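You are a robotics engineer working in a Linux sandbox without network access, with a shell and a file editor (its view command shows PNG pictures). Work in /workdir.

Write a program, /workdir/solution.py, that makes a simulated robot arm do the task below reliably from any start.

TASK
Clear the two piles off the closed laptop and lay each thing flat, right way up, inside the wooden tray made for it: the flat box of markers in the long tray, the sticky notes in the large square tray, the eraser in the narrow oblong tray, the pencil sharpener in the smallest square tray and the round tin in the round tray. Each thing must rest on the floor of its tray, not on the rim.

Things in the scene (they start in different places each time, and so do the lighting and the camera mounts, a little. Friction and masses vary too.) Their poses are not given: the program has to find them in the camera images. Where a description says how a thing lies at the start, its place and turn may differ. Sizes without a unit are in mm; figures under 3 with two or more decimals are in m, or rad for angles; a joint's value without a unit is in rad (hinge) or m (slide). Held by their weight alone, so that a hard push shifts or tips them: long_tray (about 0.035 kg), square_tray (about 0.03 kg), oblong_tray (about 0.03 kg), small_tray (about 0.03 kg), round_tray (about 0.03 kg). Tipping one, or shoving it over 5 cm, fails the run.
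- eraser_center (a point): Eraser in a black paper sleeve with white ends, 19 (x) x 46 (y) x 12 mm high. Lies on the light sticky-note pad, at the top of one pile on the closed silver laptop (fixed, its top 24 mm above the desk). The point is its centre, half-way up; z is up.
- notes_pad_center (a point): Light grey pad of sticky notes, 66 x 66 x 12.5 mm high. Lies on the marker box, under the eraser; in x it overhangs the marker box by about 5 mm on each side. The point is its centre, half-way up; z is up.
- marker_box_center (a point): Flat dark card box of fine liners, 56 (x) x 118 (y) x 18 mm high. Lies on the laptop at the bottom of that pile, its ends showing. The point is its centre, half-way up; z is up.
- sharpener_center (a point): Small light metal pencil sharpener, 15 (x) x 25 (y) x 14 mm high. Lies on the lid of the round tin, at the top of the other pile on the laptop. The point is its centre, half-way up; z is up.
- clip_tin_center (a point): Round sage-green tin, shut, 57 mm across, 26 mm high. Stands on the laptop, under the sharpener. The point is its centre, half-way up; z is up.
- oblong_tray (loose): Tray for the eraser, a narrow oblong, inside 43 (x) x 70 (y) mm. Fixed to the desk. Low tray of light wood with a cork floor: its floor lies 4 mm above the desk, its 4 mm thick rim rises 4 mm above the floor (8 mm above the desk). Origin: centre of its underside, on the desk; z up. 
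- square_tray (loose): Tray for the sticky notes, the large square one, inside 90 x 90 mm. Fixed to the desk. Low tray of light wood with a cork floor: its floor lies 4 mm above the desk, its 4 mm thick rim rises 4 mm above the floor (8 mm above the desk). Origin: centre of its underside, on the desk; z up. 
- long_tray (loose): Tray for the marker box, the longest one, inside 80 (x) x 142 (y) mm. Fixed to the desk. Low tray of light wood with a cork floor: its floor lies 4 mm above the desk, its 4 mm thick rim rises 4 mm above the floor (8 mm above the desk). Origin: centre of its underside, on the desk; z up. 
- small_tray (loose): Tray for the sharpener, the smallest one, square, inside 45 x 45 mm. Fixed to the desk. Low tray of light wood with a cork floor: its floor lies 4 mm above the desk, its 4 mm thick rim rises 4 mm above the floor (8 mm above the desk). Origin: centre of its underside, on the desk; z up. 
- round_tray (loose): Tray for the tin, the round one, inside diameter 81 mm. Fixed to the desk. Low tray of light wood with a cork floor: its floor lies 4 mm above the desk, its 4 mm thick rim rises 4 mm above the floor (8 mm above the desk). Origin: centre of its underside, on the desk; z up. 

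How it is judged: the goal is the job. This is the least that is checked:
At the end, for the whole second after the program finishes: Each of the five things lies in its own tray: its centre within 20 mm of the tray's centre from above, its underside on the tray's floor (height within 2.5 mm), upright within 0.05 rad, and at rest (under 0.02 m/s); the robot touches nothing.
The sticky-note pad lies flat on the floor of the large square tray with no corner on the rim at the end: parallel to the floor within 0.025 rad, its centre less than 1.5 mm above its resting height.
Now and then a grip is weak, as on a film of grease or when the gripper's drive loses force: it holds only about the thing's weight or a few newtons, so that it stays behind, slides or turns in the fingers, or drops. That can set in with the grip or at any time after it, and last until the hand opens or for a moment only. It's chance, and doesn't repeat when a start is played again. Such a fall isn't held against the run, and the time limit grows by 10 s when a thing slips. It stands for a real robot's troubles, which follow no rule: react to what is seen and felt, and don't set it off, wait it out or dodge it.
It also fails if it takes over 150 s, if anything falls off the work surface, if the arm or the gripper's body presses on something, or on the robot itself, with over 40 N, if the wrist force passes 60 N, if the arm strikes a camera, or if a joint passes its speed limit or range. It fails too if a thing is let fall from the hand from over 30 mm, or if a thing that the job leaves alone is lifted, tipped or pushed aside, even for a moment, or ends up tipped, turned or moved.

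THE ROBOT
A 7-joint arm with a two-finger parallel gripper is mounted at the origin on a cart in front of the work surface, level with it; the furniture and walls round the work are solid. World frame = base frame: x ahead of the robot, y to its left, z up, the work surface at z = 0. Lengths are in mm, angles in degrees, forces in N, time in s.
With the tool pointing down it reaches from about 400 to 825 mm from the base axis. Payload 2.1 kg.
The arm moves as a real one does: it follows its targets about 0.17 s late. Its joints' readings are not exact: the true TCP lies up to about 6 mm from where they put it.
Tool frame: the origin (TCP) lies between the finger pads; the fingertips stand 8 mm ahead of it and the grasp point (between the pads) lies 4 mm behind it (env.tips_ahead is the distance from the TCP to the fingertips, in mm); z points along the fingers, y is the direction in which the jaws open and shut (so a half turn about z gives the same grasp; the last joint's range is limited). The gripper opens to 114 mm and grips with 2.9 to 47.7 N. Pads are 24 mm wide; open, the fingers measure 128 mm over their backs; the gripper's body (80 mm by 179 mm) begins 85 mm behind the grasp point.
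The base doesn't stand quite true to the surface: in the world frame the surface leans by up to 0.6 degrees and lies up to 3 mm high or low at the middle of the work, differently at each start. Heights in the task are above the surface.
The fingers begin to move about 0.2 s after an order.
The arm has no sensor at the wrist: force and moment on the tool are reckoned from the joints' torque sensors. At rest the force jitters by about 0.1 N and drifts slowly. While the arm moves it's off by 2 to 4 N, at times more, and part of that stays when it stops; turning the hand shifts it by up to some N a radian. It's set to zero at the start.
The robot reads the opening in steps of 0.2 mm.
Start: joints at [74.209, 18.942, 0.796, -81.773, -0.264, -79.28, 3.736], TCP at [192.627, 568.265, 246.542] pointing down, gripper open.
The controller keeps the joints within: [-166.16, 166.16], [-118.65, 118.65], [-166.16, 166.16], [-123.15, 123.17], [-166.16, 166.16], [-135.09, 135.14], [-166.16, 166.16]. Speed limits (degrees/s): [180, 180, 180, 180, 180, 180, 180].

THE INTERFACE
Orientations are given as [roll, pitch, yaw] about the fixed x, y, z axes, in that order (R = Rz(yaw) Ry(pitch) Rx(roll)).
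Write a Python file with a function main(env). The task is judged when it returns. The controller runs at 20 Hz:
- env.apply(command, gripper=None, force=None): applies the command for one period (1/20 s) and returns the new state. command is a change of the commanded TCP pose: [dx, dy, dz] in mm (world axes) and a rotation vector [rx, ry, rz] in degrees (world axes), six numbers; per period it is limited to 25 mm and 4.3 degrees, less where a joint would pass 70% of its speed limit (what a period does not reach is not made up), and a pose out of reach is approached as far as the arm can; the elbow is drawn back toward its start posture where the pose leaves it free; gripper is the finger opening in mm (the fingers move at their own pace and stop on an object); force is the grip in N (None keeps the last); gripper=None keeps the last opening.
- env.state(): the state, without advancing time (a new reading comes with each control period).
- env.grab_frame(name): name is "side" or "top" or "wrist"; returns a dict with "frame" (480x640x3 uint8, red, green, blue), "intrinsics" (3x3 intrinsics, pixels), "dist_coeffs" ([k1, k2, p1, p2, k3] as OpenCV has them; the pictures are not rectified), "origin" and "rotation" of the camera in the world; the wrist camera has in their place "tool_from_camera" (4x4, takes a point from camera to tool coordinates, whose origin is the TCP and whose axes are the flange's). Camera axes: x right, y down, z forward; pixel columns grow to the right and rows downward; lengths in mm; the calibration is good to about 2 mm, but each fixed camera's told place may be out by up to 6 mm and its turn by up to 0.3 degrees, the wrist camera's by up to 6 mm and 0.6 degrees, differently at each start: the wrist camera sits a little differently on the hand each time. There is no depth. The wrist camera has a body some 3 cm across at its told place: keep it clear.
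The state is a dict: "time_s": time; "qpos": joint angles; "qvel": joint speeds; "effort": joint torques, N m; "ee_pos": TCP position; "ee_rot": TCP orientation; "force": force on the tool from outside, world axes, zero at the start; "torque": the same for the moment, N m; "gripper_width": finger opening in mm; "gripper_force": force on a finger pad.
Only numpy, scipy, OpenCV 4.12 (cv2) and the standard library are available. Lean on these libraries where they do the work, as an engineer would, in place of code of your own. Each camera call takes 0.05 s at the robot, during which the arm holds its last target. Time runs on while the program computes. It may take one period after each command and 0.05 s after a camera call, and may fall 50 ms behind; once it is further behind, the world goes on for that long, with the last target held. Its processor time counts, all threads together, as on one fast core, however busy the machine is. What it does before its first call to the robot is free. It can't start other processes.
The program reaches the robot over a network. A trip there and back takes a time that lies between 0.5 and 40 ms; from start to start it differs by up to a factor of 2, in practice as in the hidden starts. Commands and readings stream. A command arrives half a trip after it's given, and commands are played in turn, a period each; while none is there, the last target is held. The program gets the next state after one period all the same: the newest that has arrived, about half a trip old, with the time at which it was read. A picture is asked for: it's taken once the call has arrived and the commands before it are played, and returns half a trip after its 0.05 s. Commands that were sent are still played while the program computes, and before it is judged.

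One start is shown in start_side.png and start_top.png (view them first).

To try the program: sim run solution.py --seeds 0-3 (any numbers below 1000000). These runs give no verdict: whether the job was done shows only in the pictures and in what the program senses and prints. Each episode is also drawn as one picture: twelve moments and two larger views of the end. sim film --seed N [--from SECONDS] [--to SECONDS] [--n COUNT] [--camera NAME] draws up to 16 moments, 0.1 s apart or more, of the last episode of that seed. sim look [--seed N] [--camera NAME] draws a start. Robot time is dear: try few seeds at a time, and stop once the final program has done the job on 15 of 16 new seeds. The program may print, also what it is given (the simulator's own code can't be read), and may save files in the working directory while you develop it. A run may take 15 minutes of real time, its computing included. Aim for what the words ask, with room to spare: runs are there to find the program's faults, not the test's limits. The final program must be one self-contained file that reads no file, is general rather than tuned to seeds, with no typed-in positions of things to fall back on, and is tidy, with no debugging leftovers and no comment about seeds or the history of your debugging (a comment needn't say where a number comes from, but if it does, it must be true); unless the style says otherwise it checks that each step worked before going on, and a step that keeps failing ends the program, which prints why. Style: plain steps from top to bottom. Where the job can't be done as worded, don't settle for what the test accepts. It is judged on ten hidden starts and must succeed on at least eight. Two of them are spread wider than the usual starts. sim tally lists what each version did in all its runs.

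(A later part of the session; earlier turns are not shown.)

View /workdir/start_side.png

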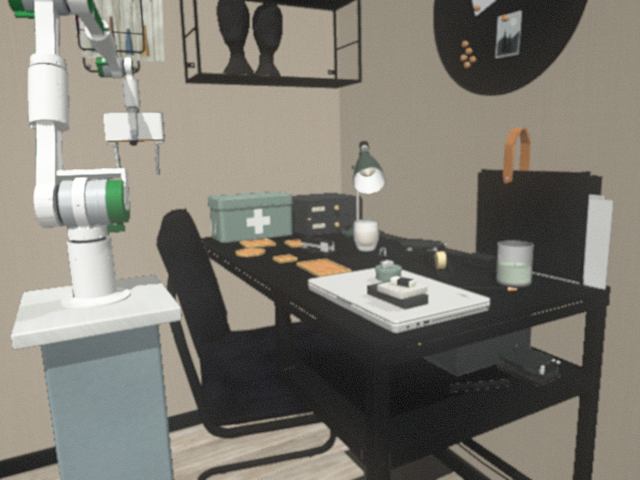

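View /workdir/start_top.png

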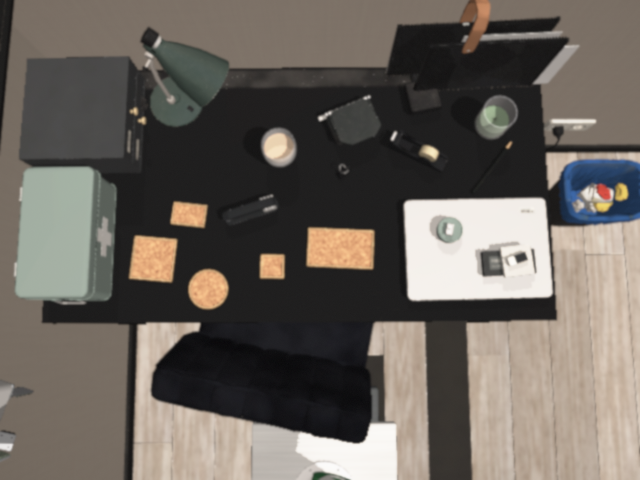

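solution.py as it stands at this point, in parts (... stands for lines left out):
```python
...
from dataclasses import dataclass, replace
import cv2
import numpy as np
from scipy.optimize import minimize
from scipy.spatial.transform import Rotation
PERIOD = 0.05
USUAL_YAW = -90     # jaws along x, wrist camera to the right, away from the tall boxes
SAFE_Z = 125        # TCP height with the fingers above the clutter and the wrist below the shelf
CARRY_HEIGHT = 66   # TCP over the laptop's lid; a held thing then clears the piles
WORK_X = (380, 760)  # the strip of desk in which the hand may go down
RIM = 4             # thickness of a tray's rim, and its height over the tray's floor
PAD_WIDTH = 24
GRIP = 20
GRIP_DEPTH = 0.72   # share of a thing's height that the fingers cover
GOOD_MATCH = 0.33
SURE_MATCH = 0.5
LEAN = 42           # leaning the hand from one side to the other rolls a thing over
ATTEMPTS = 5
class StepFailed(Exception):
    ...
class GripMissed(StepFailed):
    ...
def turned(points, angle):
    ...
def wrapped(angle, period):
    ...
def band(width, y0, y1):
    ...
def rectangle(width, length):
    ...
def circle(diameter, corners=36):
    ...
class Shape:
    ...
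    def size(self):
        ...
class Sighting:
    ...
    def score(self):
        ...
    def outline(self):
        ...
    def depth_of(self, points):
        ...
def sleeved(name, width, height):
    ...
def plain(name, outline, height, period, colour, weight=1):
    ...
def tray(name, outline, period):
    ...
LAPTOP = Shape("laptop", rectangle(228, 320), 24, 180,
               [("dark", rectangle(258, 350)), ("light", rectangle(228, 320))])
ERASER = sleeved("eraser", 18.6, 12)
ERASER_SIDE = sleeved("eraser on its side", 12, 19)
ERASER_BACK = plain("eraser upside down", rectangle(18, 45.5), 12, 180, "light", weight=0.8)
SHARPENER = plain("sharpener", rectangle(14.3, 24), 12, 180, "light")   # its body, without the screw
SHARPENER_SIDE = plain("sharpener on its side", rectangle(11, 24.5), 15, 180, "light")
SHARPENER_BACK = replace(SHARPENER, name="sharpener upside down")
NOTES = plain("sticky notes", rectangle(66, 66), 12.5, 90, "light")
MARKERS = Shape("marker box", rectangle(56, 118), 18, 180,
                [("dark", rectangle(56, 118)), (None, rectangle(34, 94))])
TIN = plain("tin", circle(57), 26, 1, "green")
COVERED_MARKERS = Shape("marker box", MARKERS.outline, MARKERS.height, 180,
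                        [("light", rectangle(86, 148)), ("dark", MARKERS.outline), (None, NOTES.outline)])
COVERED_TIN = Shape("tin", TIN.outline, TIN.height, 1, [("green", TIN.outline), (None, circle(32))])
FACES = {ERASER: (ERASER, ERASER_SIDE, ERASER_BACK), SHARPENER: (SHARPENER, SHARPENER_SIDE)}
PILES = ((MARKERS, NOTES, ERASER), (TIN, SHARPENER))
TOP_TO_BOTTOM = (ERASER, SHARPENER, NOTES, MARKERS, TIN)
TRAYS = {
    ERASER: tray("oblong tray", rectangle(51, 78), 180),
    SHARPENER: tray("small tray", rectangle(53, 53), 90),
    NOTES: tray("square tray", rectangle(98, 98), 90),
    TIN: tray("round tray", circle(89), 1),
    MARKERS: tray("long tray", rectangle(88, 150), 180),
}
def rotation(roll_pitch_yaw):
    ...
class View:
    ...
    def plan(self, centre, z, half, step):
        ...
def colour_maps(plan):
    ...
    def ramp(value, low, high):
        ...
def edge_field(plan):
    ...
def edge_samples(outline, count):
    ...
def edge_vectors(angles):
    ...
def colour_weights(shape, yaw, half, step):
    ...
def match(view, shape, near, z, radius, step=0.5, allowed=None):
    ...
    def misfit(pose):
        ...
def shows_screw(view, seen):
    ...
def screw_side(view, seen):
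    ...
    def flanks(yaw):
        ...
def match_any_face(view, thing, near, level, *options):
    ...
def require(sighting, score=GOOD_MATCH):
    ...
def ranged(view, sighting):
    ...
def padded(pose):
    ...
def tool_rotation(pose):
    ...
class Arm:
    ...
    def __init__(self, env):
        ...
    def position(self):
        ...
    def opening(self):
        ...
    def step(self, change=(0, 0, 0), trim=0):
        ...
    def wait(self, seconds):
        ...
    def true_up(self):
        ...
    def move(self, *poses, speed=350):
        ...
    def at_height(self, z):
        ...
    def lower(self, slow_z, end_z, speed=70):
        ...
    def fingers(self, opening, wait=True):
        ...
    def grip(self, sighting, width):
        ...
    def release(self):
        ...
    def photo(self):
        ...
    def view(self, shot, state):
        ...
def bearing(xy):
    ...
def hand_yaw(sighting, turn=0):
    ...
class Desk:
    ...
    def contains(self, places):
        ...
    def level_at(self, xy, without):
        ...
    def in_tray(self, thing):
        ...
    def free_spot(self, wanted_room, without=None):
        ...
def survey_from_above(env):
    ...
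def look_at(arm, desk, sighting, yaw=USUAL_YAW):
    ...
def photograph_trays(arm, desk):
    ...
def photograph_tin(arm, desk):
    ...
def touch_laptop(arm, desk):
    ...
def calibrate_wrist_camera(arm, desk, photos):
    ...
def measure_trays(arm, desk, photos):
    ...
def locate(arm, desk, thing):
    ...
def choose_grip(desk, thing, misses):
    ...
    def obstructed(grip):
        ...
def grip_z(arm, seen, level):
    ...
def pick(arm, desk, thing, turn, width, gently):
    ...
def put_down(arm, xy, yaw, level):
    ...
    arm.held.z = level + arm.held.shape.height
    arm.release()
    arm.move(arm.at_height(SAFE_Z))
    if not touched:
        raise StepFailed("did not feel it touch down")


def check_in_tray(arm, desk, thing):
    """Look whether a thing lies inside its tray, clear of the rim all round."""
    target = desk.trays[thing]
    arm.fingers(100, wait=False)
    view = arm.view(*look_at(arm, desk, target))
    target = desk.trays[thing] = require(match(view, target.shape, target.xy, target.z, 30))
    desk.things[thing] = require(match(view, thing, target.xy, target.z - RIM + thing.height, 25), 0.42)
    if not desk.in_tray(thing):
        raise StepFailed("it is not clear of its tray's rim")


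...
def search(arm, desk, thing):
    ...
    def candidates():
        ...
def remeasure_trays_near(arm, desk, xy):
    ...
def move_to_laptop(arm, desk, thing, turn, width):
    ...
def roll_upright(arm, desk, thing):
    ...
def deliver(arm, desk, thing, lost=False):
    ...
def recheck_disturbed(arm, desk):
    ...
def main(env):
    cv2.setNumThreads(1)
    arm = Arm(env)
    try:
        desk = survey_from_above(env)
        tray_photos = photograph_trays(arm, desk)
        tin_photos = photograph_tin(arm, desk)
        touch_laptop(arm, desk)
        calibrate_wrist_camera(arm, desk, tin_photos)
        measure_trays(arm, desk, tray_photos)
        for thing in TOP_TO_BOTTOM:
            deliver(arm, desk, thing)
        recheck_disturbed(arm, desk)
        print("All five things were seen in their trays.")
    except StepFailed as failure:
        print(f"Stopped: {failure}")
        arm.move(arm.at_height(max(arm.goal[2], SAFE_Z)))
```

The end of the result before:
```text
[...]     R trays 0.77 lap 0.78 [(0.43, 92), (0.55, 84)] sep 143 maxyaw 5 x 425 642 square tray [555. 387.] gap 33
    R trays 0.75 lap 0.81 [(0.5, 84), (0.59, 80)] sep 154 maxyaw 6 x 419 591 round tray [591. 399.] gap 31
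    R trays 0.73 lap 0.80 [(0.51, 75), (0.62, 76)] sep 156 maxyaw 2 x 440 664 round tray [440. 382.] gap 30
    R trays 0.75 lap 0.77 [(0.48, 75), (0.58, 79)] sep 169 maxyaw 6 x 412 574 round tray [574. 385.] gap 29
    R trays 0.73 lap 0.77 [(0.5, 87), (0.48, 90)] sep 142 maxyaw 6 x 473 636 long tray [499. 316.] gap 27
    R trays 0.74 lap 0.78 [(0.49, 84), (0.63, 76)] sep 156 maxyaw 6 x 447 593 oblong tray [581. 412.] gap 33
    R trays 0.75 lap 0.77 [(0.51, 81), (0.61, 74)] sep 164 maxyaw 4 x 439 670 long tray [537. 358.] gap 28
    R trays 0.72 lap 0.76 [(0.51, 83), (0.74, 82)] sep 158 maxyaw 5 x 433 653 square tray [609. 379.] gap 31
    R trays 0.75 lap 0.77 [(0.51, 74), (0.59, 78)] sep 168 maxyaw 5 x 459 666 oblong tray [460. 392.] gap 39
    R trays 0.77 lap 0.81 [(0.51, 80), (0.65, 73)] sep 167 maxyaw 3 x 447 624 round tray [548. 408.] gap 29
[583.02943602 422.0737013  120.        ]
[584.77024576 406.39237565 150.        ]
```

```bash
cd /workdir; python3 - <<'E'
s=open('task.py').read()
s=s.replace('''            target = desk.trays[thing]
            put_down(arm, target.xy, hand_yaw(target), target.z - RIM)
''','''            put_in_tray(arm, desk, thing)
''')
s=s.replace('''def check_in_tray''','''def put_in_tray(arm, desk, thing):
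    target = desk.trays[thing]
    yaw = hand_yaw(target)
    if thing in (ERASER, SHARPENER):
        # Over these trays the hand's body juts out toward the tall boxes, and more so the farther it turns.
        yaw -= np.clip(yaw - np.clip(yaw, USUAL_YAW - 5, USUAL_YAW + 5), -8, 8)
    put_down(arm, target.xy, yaw, target.z - RIM)


def check_in_tray''')
s=s.replace('''        print("All five things were seen in their trays.")
''','''        for thing, target in desk.trays.items():
            offset = np.linalg.norm(desk.things[thing].xy - target.xy)
            print(f"{thing.name}: seen in the {target.shape.name}, {offset:.1f} mm from its centre")
''')
open('task.py','w').write(s)
E
cat vis.py task.py > solution.py; cat solution.py; awk 'length>120' solution.py
```

```bash
cd /workdir; sim run solution.py --seeds 100-107 > d/f1.txt; sed 's/(forces smoothed.*limit)//; s/seen in the//; s/from its centre//' d/f1.txt
```

```text
"""Clear two piles off a laptop and lay each thing in its own tray.

The top camera gives rough places, the wrist camera exact ones, and touch gives
the heights. Lengths are in mm, angles in degrees, forces in N.
"""
from dataclasses import dataclass, replace

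import cv2
import numpy as np
from scipy.optimize import minimize
from scipy.spatial.transform import Rotation

PERIOD = 0.05
USUAL_YAW = -90     # jaws along x, wrist camera to the right, away from the tall boxes
SAFE_Z = 125        # TCP height with the fingers above the clutter and the wrist below the shelf
CARRY_HEIGHT = 66   # TCP over the laptop's lid; a held thing then clears the piles
WORK_X = (380, 760)  # the strip of desk in which the hand may go down
RIM = 4             # thickness of a tray's rim, and its height over the tray's floor
PAD_WIDTH = 24
GRIP = 20
GRIP_DEPTH = 0.72   # share of a thing's height that the fingers cover
GOOD_MATCH = 0.33
SURE_MATCH = 0.5
LEAN = 42           # leaning the hand from one side to the other rolls a thing over
ATTEMPTS = 5


class StepFailed(Exception):
    """A step did not work; the message says why."""


class GripMissed(StepFailed):
    """The fingers did not get round the thing."""


# ---------------------------------------------------------------- shapes

def turned(points, angle):
    c, s = np.cos(np.radians(angle)), np.sin(np.radians(angle))
    return np.asarray(points, float) @ np.array([[c, s], [-s, c]])


def wrapped(angle, period):
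    return (angle + period / 2) % period - period / 2


def band(width, y0, y1):
    return np.array([[-width / 2, y0], [width / 2, y0], [width / 2, y1], [-width / 2, y1]])


def rectangle(width, length):
    return band(width, -length / 2, length / 2)


def circle(diameter, corners=36):
    return np.array([turned([diameter / 2, 0], 360 * k / corners) for k in range(corners)])


@dataclass(eq=False)
class Shape:
    """How a thing looks from above."""
    name: str
    outline: np.ndarray
    height: float
    period: float       # the turn after which it looks the same
    patches: list       # (colour, polygon), painted in order; colour None is "any"
    marks: tuple = ()   # further outlines on its top
    weight: float = 1   # below 1 for faces that match too easily

    @property
    def size(self):
        return np.ptp(self.outline, axis=0)


@dataclass
class Sighting:
    """Where a shape was seen, and how well it matched (1 is perfect)."""
    shape: Shape
    xy: np.ndarray
    yaw: float
    z: float            # height at which the outline was taken to lie
    scale: float        # apparent size over true size
    edges: float
    colour: float

    @property
    def score(self):
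        return self.shape.weight * self.edges * (2 + self.colour) / 3

    @property
    def outline(self):
        return self.xy + turned(self.shape.outline, self.yaw)

    def depth_of(self, points):
        """How far inside the outline points lie (negative: outside)."""
        corners = self.outline
        inward = turned(np.roll(corners, -1, axis=0) - corners, 90)
        inward /= np.linalg.norm(inward, axis=1, keepdims=True)
        return (points @ inward.T - (corners * inward).sum(axis=1)).min(axis=-1)


def sleeved(name, width, height):
    outline, sleeve = rectangle(width, 45.5), band(width, -20, 7.5)
    return Shape(name, outline, height, 360, [("light", outline), ("dark", sleeve)], (sleeve,))


def plain(name, outline, height, period, colour, weight=1):
    return Shape(name, outline, height, period, [(colour, outline)], weight=weight)


def tray(name, outline, period):
    size = np.ptp(outline, axis=0)
    return Shape(name, outline, 8, period, [("dark", outline * (size + 16) / size), ("cork", outline),
                                            (None, outline * (size - 24) / size)])


LAPTOP = Shape("laptop", rectangle(228, 320), 24, 180,
               [("dark", rectangle(258, 350)), ("light", rectangle(228, 320))])
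ERASER = sleeved("eraser", 18.6, 12)
ERASER_SIDE = sleeved("eraser on its side", 12, 19)
ERASER_BACK = plain("eraser upside down", rectangle(18, 45.5), 12, 180, "light", weight=0.8)
SHARPENER = plain("sharpener", rectangle(14.3, 24), 12, 180, "light")   # its body, without the screw
SHARPENER_SIDE = plain("sharpener on its side", rectangle(11, 24.5), 15, 180, "light")
SHARPENER_BACK = replace(SHARPENER, name="sharpener upside down")
NOTES = plain("sticky notes", rectangle(66, 66), 12.5, 90, "light")
MARKERS = Shape("marker box", rectangle(56, 118), 18, 180,
                [("dark", rectangle(56, 118)), (None, rectangle(34, 94))])
TIN = plain("tin", circle(57), 26, 1, "green")
COVERED_MARKERS = Shape("marker box", MARKERS.outline, MARKERS.height, 180,
                        [("light", rectangle(86, 148)), ("dark", MARKERS.outline), (None, NOTES.outline)])
COVERED_TIN = Shape("tin", TIN.outline, TIN.height, 1, [("green", TIN.outline), (None, circle(32))])
FACES = {ERASER: (ERASER, ERASER_SIDE, ERASER_BACK), SHARPENER: (SHARPENER, SHARPENER_SIDE)}
PILES = ((MARKERS, NOTES, ERASER), (TIN, SHARPENER))
TOP_TO_BOTTOM = (ERASER, SHARPENER, NOTES, MARKERS, TIN)
TRAYS = {
    ERASER: tray("oblong tray", rectangle(51, 78), 180),
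    SHARPENER: tray("small tray", rectangle(53, 53), 90),
    NOTES: tray("square tray", rectangle(98, 98), 90),
    TIN: tray("round tray", circle(89), 1),
    MARKERS: tray("long tray", rectangle(88, 150), 180),
}


# ---------------------------------------------------------------- vision

def rotation(roll_pitch_yaw):
    return Rotation.from_euler("xyz", roll_pitch_yaw, degrees=True)


@dataclass
class View:
    """A picture and the pose of the camera that took it."""
    shot: dict
    origin: np.ndarray
    axes: np.ndarray

    def plan(self, centre, z, half, step):
        """The picture laid on the level plane at height z: columns along x, rows along y, -1 where unseen."""
        corner = np.r_[np.asarray(centre) - half * step, z] - self.origin
        rays = self.axes.T @ np.column_stack([[step, 0, 0], [0, step, 0], corner])
        maps = cv2.initUndistortRectifyMap(
            np.array(self.shot["intrinsics"]), np.array(self.shot["dist_coeffs"]),
            np.linalg.inv(rays), np.eye(3), (2 * half + 1,) * 2, cv2.CV_32FC1)
        return cv2.remap(np.float32(self.shot["frame"]), *maps, cv2.INTER_LINEAR, borderValue=(-1, -1, -1))


def colour_maps(plan):
    """For each named colour, how well every pixel fits it, from -1 to 1."""
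    def ramp(value, low, high):
        return np.clip((value - low) * (2 / (high - low)) - 1, -1, 1)

    r, g, b = cv2.split(cv2.GaussianBlur(plan, (0, 0), 1))
    cork = np.minimum(ramp((r - b) / (r + 20), 0.16, 0.28), ramp((g - b) / (r + 20), 0.06, 0.16))
    green = np.min([ramp((g - 0.65 * r - 0.35 * b) / (g + 20), 0.025, 0.055), ramp(g, 30, 50), -cork], axis=0)
    light = np.min([ramp(g, 50, 110), -cork, -green], axis=0)
    dark = np.minimum(-ramp(g, 80, 200), np.maximum(-cork, -ramp(g, 50, 110)))
    return {"cork": cork, "green": green, "light": light, "not light": -light, "dark": dark}


def edge_field(plan):
    """Edges as vectors at twice their normal's angle; faint and strong ones count alike."""
    smooth = cv2.GaussianBlur(plan, (0, 0), 1)
    gx, gy = (cv2.Sobel(smooth, -1, dx, 1 - dx, scale=1 / 8) for dx in (1, 0))
    cos, sin, power, level = (cv2.transform(m, np.ones((1, 3)) / 3)
                              for m in (gx * gx - gy * gy, 2 * gx * gy, gx * gx + gy * gy, smooth))
    noise = np.float32(np.interp(level, [40, 140, 230], [1.0, 0.7, 0.35]))
    norm = cv2.dilate(power, np.ones((5, 5))) + noise ** 2
    return cv2.merge([cos / norm, sin / norm])


def edge_samples(outline, count):
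    """Points spread along an outline, and the angle of the outline at each."""
    sides = np.roll(outline, -1, axis=0) - outline
    shares = np.sqrt(np.linalg.norm(sides, axis=1))
    points, angles = [], []
    for start, side, n in zip(outline, sides, np.rint(count * shares / shares.sum()).astype(int)):
        points.extend(start + np.outer((np.arange(n) + 0.5) / n, side))
        angles.extend([np.degrees(np.arctan2(side[1], side[0]))] * n)
    return np.array(points), np.array(angles)


def edge_vectors(angles):
    """What edge_field gives for clean edges that run at these angles."""
    return -np.column_stack([np.cos(np.radians(2 * angles)), np.sin(np.radians(2 * angles))])


def colour_weights(shape, yaw, half, step):
    """A mask for each colour of the turned shape; together they sum to 1."""
    masks = {colour: np.zeros((2 * half + 1,) * 2, np.float32) for colour, _ in shape.patches if colour}
    for colour, polygon in shape.patches:
        corners = np.int32(np.rint((turned(polygon, yaw) / step + half) * 16))
        for name, mask in masks.items():
            cv2.fillConvexPoly(mask, corners, float(name == colour), shift=4)
    return {name: mask / (mask.sum() * len(masks)) for name, mask in masks.items()}


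def match(view, shape, near, z, radius, step=0.5, allowed=None):
    """Best match of a shape whose outline lies at height z, within radius of near.

    step is the resolution in mm; allowed, if given, tells for an array of places
    which of them the shape's centre may take.
    """
    reach = np.linalg.norm(np.vstack([polygon for _, polygon in shape.patches]), axis=1).max()
    shrink = int(np.clip(round(reach / step / 16), 2, 5))
    coarse = step * shrink
    rim, span = int(reach / coarse) + 2, int(radius / coarse)
    half = (rim + span) * shrink
    plan = view.plan(near, z, half, step)
    field, colours = edge_field(plan), colour_maps(plan)
    field[cv2.erode(plan[..., 0], np.ones((11, 11))) < 0] = 0
    points, angles = map(np.concatenate, zip(edge_samples(shape.outline, 144),
                                             *(edge_samples(mark, 84) for mark in shape.marks)))
    places = near + np.mgrid[-span:span + 1, -span:span + 1].T * coarse
    barred = 10.0 * ~allowed(places) if allowed else 0

    # Try every place and turn on a reduced picture.
    layers = np.dstack([field * (1.5 * shrink)] + [colours[c] for c, _ in shape.patches if c])
    layers = cv2.GaussianBlur(layers, (0, 0), 0.6 * shrink)[::shrink, ::shrink].copy()
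    guesses = []
    for yaw in np.arange(0, shape.period, np.degrees(1.5 * coarse / reach)):
        edges = np.zeros((2 * rim + 1, 2 * rim + 1, 2), np.float32)
        columns, rows = np.rint(turned(points, yaw) / coarse + rim).astype(int).T
        np.add.at(edges, (rows, columns), edge_vectors(angles + yaw) / len(points))
        template = np.dstack([edges, *colour_weights(shape, yaw, rim, coarse).values()])
        _, value, _, place = cv2.minMaxLoc(cv2.matchTemplate(layers, template, cv2.TM_CCORR) - barred)
        guesses.append((value, *((np.array(place) - span) * coarse), yaw, 1.0))

    # Refine the best few on the edges of the full picture.
    def misfit(pose):
        pixels = np.float32((turned(points * pose[3], pose[2]) + pose[:2]) / step + half)
        seen = cv2.remap(field, pixels[None], None, cv2.INTER_LINEAR)[0]
        return 20 * (pose[3] - 1) ** 2 - (seen * edge_vectors(angles + pose[2])).sum(axis=1).mean()

    found = []
    for _, *guess in sorted(guesses, reverse=True)[:3]:
        simplex = guess + np.vstack([np.zeros(4), np.diag([coarse / 2, coarse / 2, 2, 0.015])])
        fit = minimize(misfit, guess, method="Nelder-Mead",
                       options={"initial_simplex": simplex, "xatol": 0.02, "fatol": 1e-3})
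        centre, size = tuple(fit.x[:2] / step + half), (2 * rim * shrink + 1,) * 2
        colour = sum((cv2.getRectSubPix(colours[name], size, centre) * weight).sum()
                     for name, weight in colour_weights(shape, fit.x[2], rim * shrink, step).items())
        found.append(Sighting(shape, near + fit.x[:2], fit.x[2], z, fit.x[3], -fit.fun, colour))
    return max(found, key=lambda sighting: sighting.score)


def shows_screw(view, seen):
    """Whether there is a small dark mark in the middle of the sharpener's upper face."""
    grey = cv2.GaussianBlur(view.plan(seen.xy, seen.z, 12, 0.5).mean(axis=2), (0, 0), 0.7)
    return cv2.morphologyEx(grey, cv2.MORPH_BLACKHAT, np.ones((11, 11)))[7:-7, 7:-7].max() > 9


def screw_side(view, seen):
    """Unit vector toward the side on which the screw sticks out of a tipped sharpener."""
    field = edge_field(view.plan(seen.xy, seen.z - 7, 30, 0.5))

    def flanks(yaw):
        pixels = turned(np.mgrid[6:8.6:0.5, -3.5:3.6:0.5].T, yaw) / 0.5 + 30
        crossing = cv2.remap(field, np.float32(pixels), None, cv2.INTER_LINEAR) @ edge_vectors(yaw)[0]
        return crossing.clip(0).sum()

    return turned([1, 0], max(seen.yaw, seen.yaw + 180, key=flanks))


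def match_any_face(view, thing, near, level, *options):
    """Best match of a thing that rests on a level, whichever face is up."""
    faces = [match(view, face, near, level + face.height, *options) for face in FACES.get(thing, [thing])]
    best = max(faces, key=lambda sighting: sighting.score)
    if thing is SHARPENER:
        if faces[0].score > 0.8 * best.score and shows_screw(view, faces[0]):
            return faces[0]
        faces[0].shape = SHARPENER_BACK
    return best


def require(sighting, score=GOOD_MATCH):
    if sighting.score < score:
        raise StepFailed(f"cannot see the {sighting.shape.name} (best match {sighting.score:.2f})")
    return sighting


def ranged(view, sighting):
    """The sighting moved along the line of sight to where it has its true size."""
    point = view.origin + (np.r_[sighting.xy, sighting.z] - view.origin) / sighting.scale
    return replace(sighting, xy=point[:2], z=point[2], scale=1.0)


# ---------------------------------------------------------------- arm

def padded(pose):
    return np.pad(np.asarray(pose, float), (0, 5 - len(pose)))


def tool_rotation(pose):
    return rotation([180, pose[4], pose[3]])


class Arm:
    """The arm. A pose is (x, y, z, yaw) of the TCP, and a lean about the jaws' axis if not straight down."""

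    def __init__(self, env):
        self.env = env
        self.mount = np.array(env.grab_frame("wrist")["tool_from_camera"])
        self.state = env.state()
        self.goal = np.r_[self.state["ee_pos"], self.state["ee_rot"][2], 0]
        self.held = None    # sighting of the thing in the hand; its place follows the hand
        self.held_width = 0

    @property
    def position(self):
        return np.array(self.state["ee_pos"])

    @property
    def opening(self):
        return self.state["gripper_width"]

    def step(self, change=(0, 0, 0), trim=0):
        """One period. change moves the goal; trim only pulls the arm toward it."""
        before, self.goal = self.goal, self.goal + padded(change)
        turn = (tool_rotation(self.goal) * tool_rotation(before).inv()).as_rotvec(degrees=True)
        self.state = self.env.apply(np.r_[change[:3], turn] + trim)
        if self.held:
            if self.opening > self.held_width - 3:
                self.held.xy = self.position[:2]
            elif self.state["gripper_force"] < 0.1 or self.opening < 3:
< truncated lines 345-427 >
...grees(np.arctan2(xy[1], xy[0]))


def hand_yaw(sighting, turn=0):
    """Yaw that has the jaws shut along a shape's x axis, turned by turn, within the last joint's range."""
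    period = min(sighting.shape.period, 180)
    yaw = USUAL_YAW + wrapped(wrapped(sighting.yaw, period) + turn, 180)
    if bearing(sighting.xy) - yaw > 164:
        yaw += 180
    return max(yaw, bearing(sighting.xy) - 158)


# ---------------------------------------------------------------- surveying

@dataclass
class Desk:
    """What is known of the scene; trays and things are keyed by the thing's shape."""
    laptop: Sighting
    trays: dict
    things: dict
    disturbed: list     # things whose trays may have been hit by a fall

    def contains(self, places):
        """Which places lie in the part of the desk that the work takes up."""
        y = np.vstack([s.outline for s in (self.laptop, *self.trays.values())])[:, 1]
        return ((places > (WORK_X[0], y.min() - 20)) & (places < (WORK_X[1], y.max() + 25))).all(axis=-1)

    def level_at(self, xy, without):
        """Height of what lies at xy, leaving one thing out."""
        nearest = max([self.laptop, *self.trays.values()], key=lambda s: s.depth_of(xy))
        others = [s for thing, s in self.things.items() if thing is not without]
        return max([nearest.z - nearest.shape.height]
                   + [s.z - RIM for s in self.trays.values() if s.depth_of(xy) > 0]
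                   + [s.z for s in (self.laptop, *others) if s.depth_of(xy) > 0])

    def in_tray(self, thing):
        """Whether a thing was last seen right way up near its tray's middle, clear of the rim all round."""
        seen, target = self.things[thing], self.trays[thing]
        return (seen.shape is thing and np.linalg.norm(seen.xy - target.xy) < 12
                and target.depth_of(seen.outline).min() > RIM + 3)

    def free_spot(self, wanted_room, without=None):
        """A clear place on the laptop's lid, as near to its middle as the wanted room allows."""
        spots = self.laptop.xy + np.mgrid[-150:151:5, -150:151:5].reshape(2, -1).T
        room = np.min([self.laptop.depth_of(spots) + 10]
                      + [-s.depth_of(spots) for thing, s in self.things.items() if thing is not without], axis=0)
        return min(spots[room >= min(wanted_room, room.max())], key=lambda xy: np.linalg.norm(xy - self.laptop.xy))


def survey_from_above(env):
    """Rough places of the trays, the laptop and the two piles."""
    shot = env.grab_frame("top")
    view = View(shot, np.array(shot["origin"]), rotation(shot["rotation"]).as_matrix())
    middle = (view.origin - view.axes[:, 2] * view.origin[2] / view.axes[2, 2])[:2]
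    trays = {thing: require(match(view, shape, middle, shape.height, 540, 2)) for thing, shape in TRAYS.items()}
    laptop = require(match(view, LAPTOP, middle, LAPTOP.height, 540, 2))
    things = {}
    for thing, shape in ((MARKERS, COVERED_MARKERS), (TIN, COVERED_TIN)):
        things[thing] = require(match(view, shape, laptop.xy, laptop.z + thing.height, 170, 2,
                                      lambda places: laptop.depth_of(places) > 20), 0.2)
    return Desk(laptop, trays, things, [])


def look_at(arm, desk, sighting, yaw=USUAL_YAW):
    """Photograph from as straight above as the camera's field and the furniture allow."""
    offset = arm.mount[:3, 3] - (max(0, sighting.shape.size.max() / 2 - 25), 0, 0)
    place = sighting.xy - rotation([180, 0, yaw]).apply(offset)[:2]
    leftmost = max(s.xy[1] for s in desk.trays.values())
    arm.move(arm.at_height(max(arm.goal[2], SAFE_Z)),
             (np.clip(place[0], 405, 660), min(place[1], leftmost), SAFE_Z, yaw))
    return arm.photo()


def photograph_trays(arm, desk):
    """Swing in to the front, well clear of the wall shelf, and pass over the trays."""
    arm.true_up()
    arm.move((*turned([530, 0], 25), arm.goal[2], USUAL_YAW))
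    left_to_right = sorted(desk.trays, key=lambda thing: -desk.trays[thing].xy[1])
    return {thing: look_at(arm, desk, desk.trays[thing]) for thing in left_to_right}


def photograph_tin(arm, desk):
    """Two pictures a quarter turn apart; also brings the rough places in line with the hand's view."""
    tin = desk.things[TIN]
    photos = [look_at(arm, desk, tin, yaw) for yaw in (USUAL_YAW + 90, USUAL_YAW)]
    shift = require(match(arm.view(*photos[1]), COVERED_TIN, tin.xy, tin.z, 35)).xy - tin.xy
    for sighting in (desk.laptop, *desk.things.values()):
        sighting.xy = sighting.xy + shift
    arm.true_up()
    return photos


def touch_laptop(arm, desk):
    """Feel the height of the lid near the piles; the heights of the things follow from it."""
    spot = desk.free_spot(40)
    z = LAPTOP.height + arm.env.tips_ahead
    arm.fingers(0, wait=False)
    arm.move((*spot, SAFE_Z, USUAL_YAW), (*spot, z + 50, USUAL_YAW))
    if not arm.lower(z + 10, z - 16) or arm.position[2] > z + 16:
        raise StepFailed("did not feel the laptop's lid where it should be")
    desk.laptop.z = arm.position[2] - arm.env.tips_ahead
    arm.move(arm.at_height(SAFE_Z))
    for pile in PILES:
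        bottom, z = desk.things[pile[0]], desk.laptop.z
        for thing in pile:
            z += thing.height
            desk.things[thing] = replace(bottom, shape=thing, z=z)


def calibrate_wrist_camera(arm, desk, photos):
    """Shift the camera's mount until both pictures put the tin in one place, at its felt height."""
    tin = desk.things[TIN]
    views = [arm.view(*photo) for photo in photos]
    first, second = (ranged(view, require(match(view, COVERED_TIN, tin.xy, tin.z, 30))) for view in views)
    tools = [rotation(state["ee_rot"]).as_matrix()[:2, :2] for _, state in photos]
    shift = np.r_[np.linalg.solve(tools[0] - tools[1], second.xy - first.xy), (first.z + second.z) / 2 - tin.z]
    if np.linalg.norm(shift) > 16:
        raise StepFailed(f"the wrist camera seems to be out by {shift.round(1)} mm")
    arm.mount[:3, 3] += shift


def measure_trays(arm, desk, photos):
    for thing, photo in photos.items():
        view, seen = arm.view(*photo), desk.trays[thing]
        for radius in (35, 6):
            seen = ranged(view, require(match(view, seen.shape, seen.xy, seen.z, radius)))
        desk.trays[thing] = seen


# ---------------------------------------------------------------- moving one thing

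def locate(arm, desk, thing):
    """Take a close look at a thing whose place is roughly known."""
    last = desk.things[thing]
    arm.fingers(thing.size[0] + 40, wait=False)
    view = arm.view(*look_at(arm, desk, last))
    desk.things[thing] = require(match_any_face(view, thing, last.xy, last.z - last.shape.height, 35))


def choose_grip(desk, thing, misses):
    """Turn of the hand and width to grip: one with room for the fingers, another after a miss."""
    seen = desk.things[thing]
    width, length = seen.shape.size
    grips = [(0, width)] if thing is MARKERS else [(0, width), (90, length)]

    def obstructed(grip):
        tips = turned(rectangle(26, grip[1] + 26), hand_yaw(seen, grip[0]))
        return any(desk.level_at(seen.xy + tip, thing) > seen.z - 5 for tip in tips)

    return sorted(grips, key=obstructed)[misses % len(grips)]


def grip_z(arm, seen, level):
    """Height of the TCP when it holds a thing that rests on a level."""
    return level + seen.shape.height * (1 - GRIP_DEPTH) + arm.env.tips_ahead


def pick(arm, desk, thing, turn, width, gently):
    seen = desk.things[thing]
    z = grip_z(arm, seen, seen.z - seen.shape.height)
    arm.fingers(width + 12, wait=False)
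    arm.move((*seen.xy, SAFE_Z - 15, hand_yaw(seen, turn)))
    arm.wait(0.2)
    if arm.lower(z + 4, z, speed=28 if gently else 70):
        arm.move(arm.at_height(arm.goal[2] + 1.5))
    z = arm.goal[2]
    if z - arm.env.tips_ahead > seen.z + 10:
        raise GripMissed("something is in the way of the fingers")
    arm.grip(seen, width)
    arm.move(arm.at_height(desk.laptop.z + CARRY_HEIGHT))
    if arm.state["gripper_force"] < GRIP / 3:
        arm.lower(z + 12, z - 5)
        arm.release()
        raise StepFailed("the grip was weak, so it was set down again")


def put_down(arm, xy, yaw, level):
    """Carry the held thing along the front of the desk and lower it until it meets the level."""
    (x, y), carry_z, z = xy, arm.goal[2], grip_z(arm, arm.held, level)
    arm.move((min(x, 620), y, carry_z, yaw), (x, y, carry_z, yaw), (x, y, z + 35, yaw))
    touched = arm.lower(z + 7, z - 10)
    arm.held.z = level + arm.held.shape.height
    arm.release()
    arm.move(arm.at_height(SAFE_Z))
    if not touched:
        raise StepFailed("did not feel it touch down")


def put_in_tray(arm, desk, thing):
    target = desk.trays[thing]
    yaw = hand_yaw(target)
    if thing in (ERASER, SHARPENER):
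        # Over these trays the hand's body juts out toward the tall boxes, and more so the farther it turns.
        yaw -= np.clip(yaw - np.clip(yaw, USUAL_YAW - 5, USUAL_YAW + 5), -8, 8)
    put_down(arm, target.xy, yaw, target.z - RIM)


def check_in_tray(arm, desk, thing):
    """Look whether a thing lies inside its tray, clear of the rim all round."""
    target = desk.trays[thing]
    arm.fingers(100, wait=False)
    view = arm.view(*look_at(arm, desk, target))
    target = desk.trays[thing] = require(match(view, target.shape, target.xy, target.z, 30))
    desk.things[thing] = require(match(view, thing, target.xy, target.z - RIM + thing.height, 25), 0.42)
    if not desk.in_tray(thing):
        raise StepFailed("it is not clear of its tray's rim")


# ---------------------------------------------------------------- after a slip

def search(arm, desk, thing):
    """Find a thing that got away: look where it was lost, then farther to both sides."""
    lost = desk.things[thing]
    arm.move(arm.at_height(SAFE_Z))
    arm.fingers(114, wait=False)

    def candidates():
        for sideways in (0, -110, 110):
            centre = lost.xy + (0, sideways)
            view = arm.view(*look_at(arm, desk, replace(lost, xy=centre)))
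            yield match_any_face(view, thing, centre, desk.level_at(centre, thing), 30)
            levels = [desk.level_at(centre + (0, y), thing) for y in (-90, -45, 0, 45, 90)]
            for level in np.linspace(min(levels), max(levels), 1 + int(np.ptp(levels) // 20)):
                rough = match_any_face(view, thing, centre, level, 100, 0.75, desk.contains)
                yield match_any_face(view, thing, rough.xy, desk.level_at(rough.xy, thing), 20)

    found = []
    for seen in candidates():
        found.append(seen)
        if seen.score > SURE_MATCH and desk.contains(seen.xy):
            break
    desk.things[thing] = require(max(found, key=lambda seen: seen.score * desk.contains(seen.xy)))


def remeasure_trays_near(arm, desk, xy):
    """A falling thing can knock a tray aside."""
    for thing, before in desk.trays.items():
        if before.depth_of(xy) > -50:
            seen = match(arm.view(*look_at(arm, desk, before)), before.shape, before.xy, before.z, 50)
            if seen.score > GOOD_MATCH:
                desk.trays[thing] = seen
            if desk.in_tray(thing) and thing not in desk.disturbed:
                desk.disturbed.append(thing)


def move_to_laptop(arm, desk, thing, turn, width):
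    """Lay a thing on a clear part of the lid, its length pointing at the robot."""
    spot = desk.free_spot(55, thing)
    pick(arm, desk, thing, turn, width, gently=True)
    put_down(arm, spot, bearing(spot) - turn, desk.laptop.z)
    locate(arm, desk, thing)


def roll_upright(arm, desk, thing):
    """Grip a thing on the lid by its ends and roll it a quarter turn at a time until its top is up."""
    for _ in range(ATTEMPTS):
        seen = desk.things[thing]
        if seen.shape is thing:
            return
        (x, y), yaw, length, lean = seen.xy, hand_yaw(seen, 90), seen.shape.size[1], LEAN
        if seen.shape is SHARPENER_SIDE and screw_side(arm.view(*arm.photo()), seen) @ turned([1, 0], yaw) < 0:
            lean = -LEAN
        z = desk.laptop.z + turned([arm.env.tips_ahead, -PAD_WIDTH / 2], LEAN)[0]
        arm.fingers(length + 12, wait=False)
        arm.move((x, y, z + 50, yaw, lean), (x, y, z + 22, yaw, lean))
        arm.wait(0.3)
        arm.lower(z + 4, z + 2)
        arm.grip(seen, length)
        arm.move((x, y, z + 18, yaw, lean), (x, y, z + 18, yaw, -lean))
        arm.wait(0.3)
        arm.lower(z + 4, z + 1)
        arm.release()
        arm.move((x, y, z + 50, yaw, -lean), (x, y, SAFE_Z, USUAL_YAW))
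        locate(arm, desk, thing)
    if desk.things[thing].shape is not thing:
        raise StepFailed("it does not come to lie right way up")


# ---------------------------------------------------------------- the job

def deliver(arm, desk, thing, lost=False):
    """Bring one thing to its tray, finding it again whenever it gets away."""
    misses = 0
    for _ in range(ATTEMPTS):
        try:
            if lost:
                search(arm, desk, thing)
                remeasure_trays_near(arm, desk, desk.things[thing].xy)
            locate(arm, desk, thing)
            if desk.in_tray(thing):
                return
            turn, width = choose_grip(desk, thing, misses)
            if desk.things[thing].shape is not thing or (thing is ERASER and turn):
                move_to_laptop(arm, desk, thing, turn, width)
                roll_upright(arm, desk, thing)
                turn, width, lost = 0, thing.size[0], False
            pick(arm, desk, thing, turn, width, gently=lost)
            put_in_tray(arm, desk, thing)
            check_in_tray(arm, desk, thing)
            return
        except StepFailed as failure:
            print(f"{thing.name}: {failure}")
            misses += isinstance(failure, GripMissed)
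            lost = True
    raise StepFailed(f"the {thing.name} is not in its tray after {ATTEMPTS} attempts")


def recheck_disturbed(arm, desk):
    for thing in desk.disturbed:
        try:
            check_in_tray(arm, desk, thing)
        except StepFailed as failure:
            print(f"{thing.name}: {failure}")
            deliver(arm, desk, thing, lost=True)


def main(env):
    cv2.setNumThreads(1)
    arm = Arm(env)
    try:
        desk = survey_from_above(env)
        tray_photos = photograph_trays(arm, desk)
        tin_photos = photograph_tin(arm, desk)
        touch_laptop(arm, desk)
        calibrate_wrist_camera(arm, desk, tin_photos)
        measure_trays(arm, desk, tray_photos)
        for thing in TOP_TO_BOTTOM:
            deliver(arm, desk, thing)
        recheck_disturbed(arm, desk)
        for thing, target in desk.trays.items():
            offset = np.linalg.norm(desk.things[thing].xy - target.xy)
            print(f"{thing.name}: seen in the {target.shape.name}, {offset:.1f} mm from its centre")
    except StepFailed as failure:
        print(f"Stopped: {failure}")
        arm.move(arm.at_height(max(arm.goal[2], SAFE_Z)))
```

```text
seed 100: ran (108.26 s, 4.23 s of it while the program computed)
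  peaks : {'wrist_N': 15.24, 'joint_speed': 0.6}
  printed:
    sharpener: the grip was weak, so it was set down again
    sticky notes: it slipped out of the fingers
    eraser:  oblong tray, 0.7 mm 
    sharpener:  small tray, 0.8 mm 
    sticky notes:  square tray, 0.3 mm 
    tin:  round tray, 0.5 mm 
    marker box:  long tray, 0.8 mm 
seed 101: ran (89.31 s, 4.0 s of it while the program computed)
  peaks : {'wrist_N': 8.38, 'joint_speed': 0.54}
  printed:
    eraser:  oblong tray, 1.3 mm 
    sharpener:  small tray, 1.9 mm 
    sticky notes:  square tray, 0.9 mm 
    tin:  round tray, 1.3 mm 
    marker box:  long tray, 0.7 mm 
seed 102: ran (92.11 s, 4.02 s of it while the program computed)
  peaks : {'wrist_N': 12.34, 'joint_speed': 0.63}
  printed:
    eraser:  oblong tray, 0.6 mm 
    sharpener:  small tray, 1.0 mm 
    sticky notes:  square tray, 0.5 mm 
    tin:  round tray, 0.8 mm 
    marker box:  long tray, 0.8 mm 
seed 103: ran (92.78 s, 3.98 s of it while the program computed)
  peaks : {'wrist_N': 10.39, 'joint_speed': 0.62}
  printed:
    eraser:  oblong tray, 0.8 mm 
    sharpener:  small tray, 0.9 mm 
    sticky notes:  square tray, 0.2 mm 
    tin:  round tray, 0.7 mm 
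    marker box:  long tray, 0.3 mm 
seed 104: ran (85.99 s, 3.92 s of it while the program computed)
  peaks : {'wrist_N': 13.55, 'joint_speed': 0.67}
  printed:
    eraser:  oblong tray, 1.7 mm 
    sharpener:  small tray, 1.4 mm 
    sticky notes:  square tray, 1.0 mm 
    tin:  round tray, 1.0 mm 
    marker box:  long tray, 1.8 mm 
seed 105: ran (94.31 s, 4.58 s of it while the program computed)
  peaks : {'wrist_N': 14.18, 'joint_speed': 0.59}
  printed:
    eraser: it slipped out of the fingers
    eraser:  oblong tray, 1.2 mm 
    sharpener:  small tray, 1.8 mm 
    sticky notes:  square tray, 0.8 mm 
    tin:  round tray, 1.1 mm 
    marker box:  long tray, 0.7 mm 
seed 106: ran (88.49 s, 3.94 s of it while the program computed)
  peaks : {'wrist_N': 11.56, 'joint_speed': 0.59}
  printed:
    eraser:  oblong tray, 0.8 mm 
    sharpener:  small tray, 2.9 mm 
    sticky notes:  square tray, 1.5 mm 
    tin:  round tray, 0.7 mm 
    marker box:  long tray, 1.5 mm 
seed 107: ran (100.72 s, 4.58 s of it while the program computed)
  peaks : {'wrist_N': 12.24, 'joint_speed': 0.58}
  printed:
    eraser: it slipped out of the fingers
    sticky notes: it slipped out of the fingers
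    eraser:  oblong tray, 0.4 mm 
    sharpener:  small tray, 0.9 mm 
    sticky notes:  square tray, 0.4 mm 
    tin:  round tray, 0.8 mm 
    marker box:  long tray, 0.5 mm 
seed 100 drawn, picture: /workdir/pics/film_64_100.png
seed 101 drawn, picture: /workdir/pics/film_64_101.png
seed 102 drawn, picture: /workdir/pics/film_64_102.png
seed 103 drawn, picture: /workdir/pics/film_64_103.png
seed 104 drawn, picture: /workdir/pics/film_64_104.png
seed 105 drawn, picture: /workdir/pics/film_64_105.png
seed 106 drawn, picture: /workdir/pics/film_64_106.png
seed 107 drawn, picture: /workdir/pics/film_64_107.png
8 run
```

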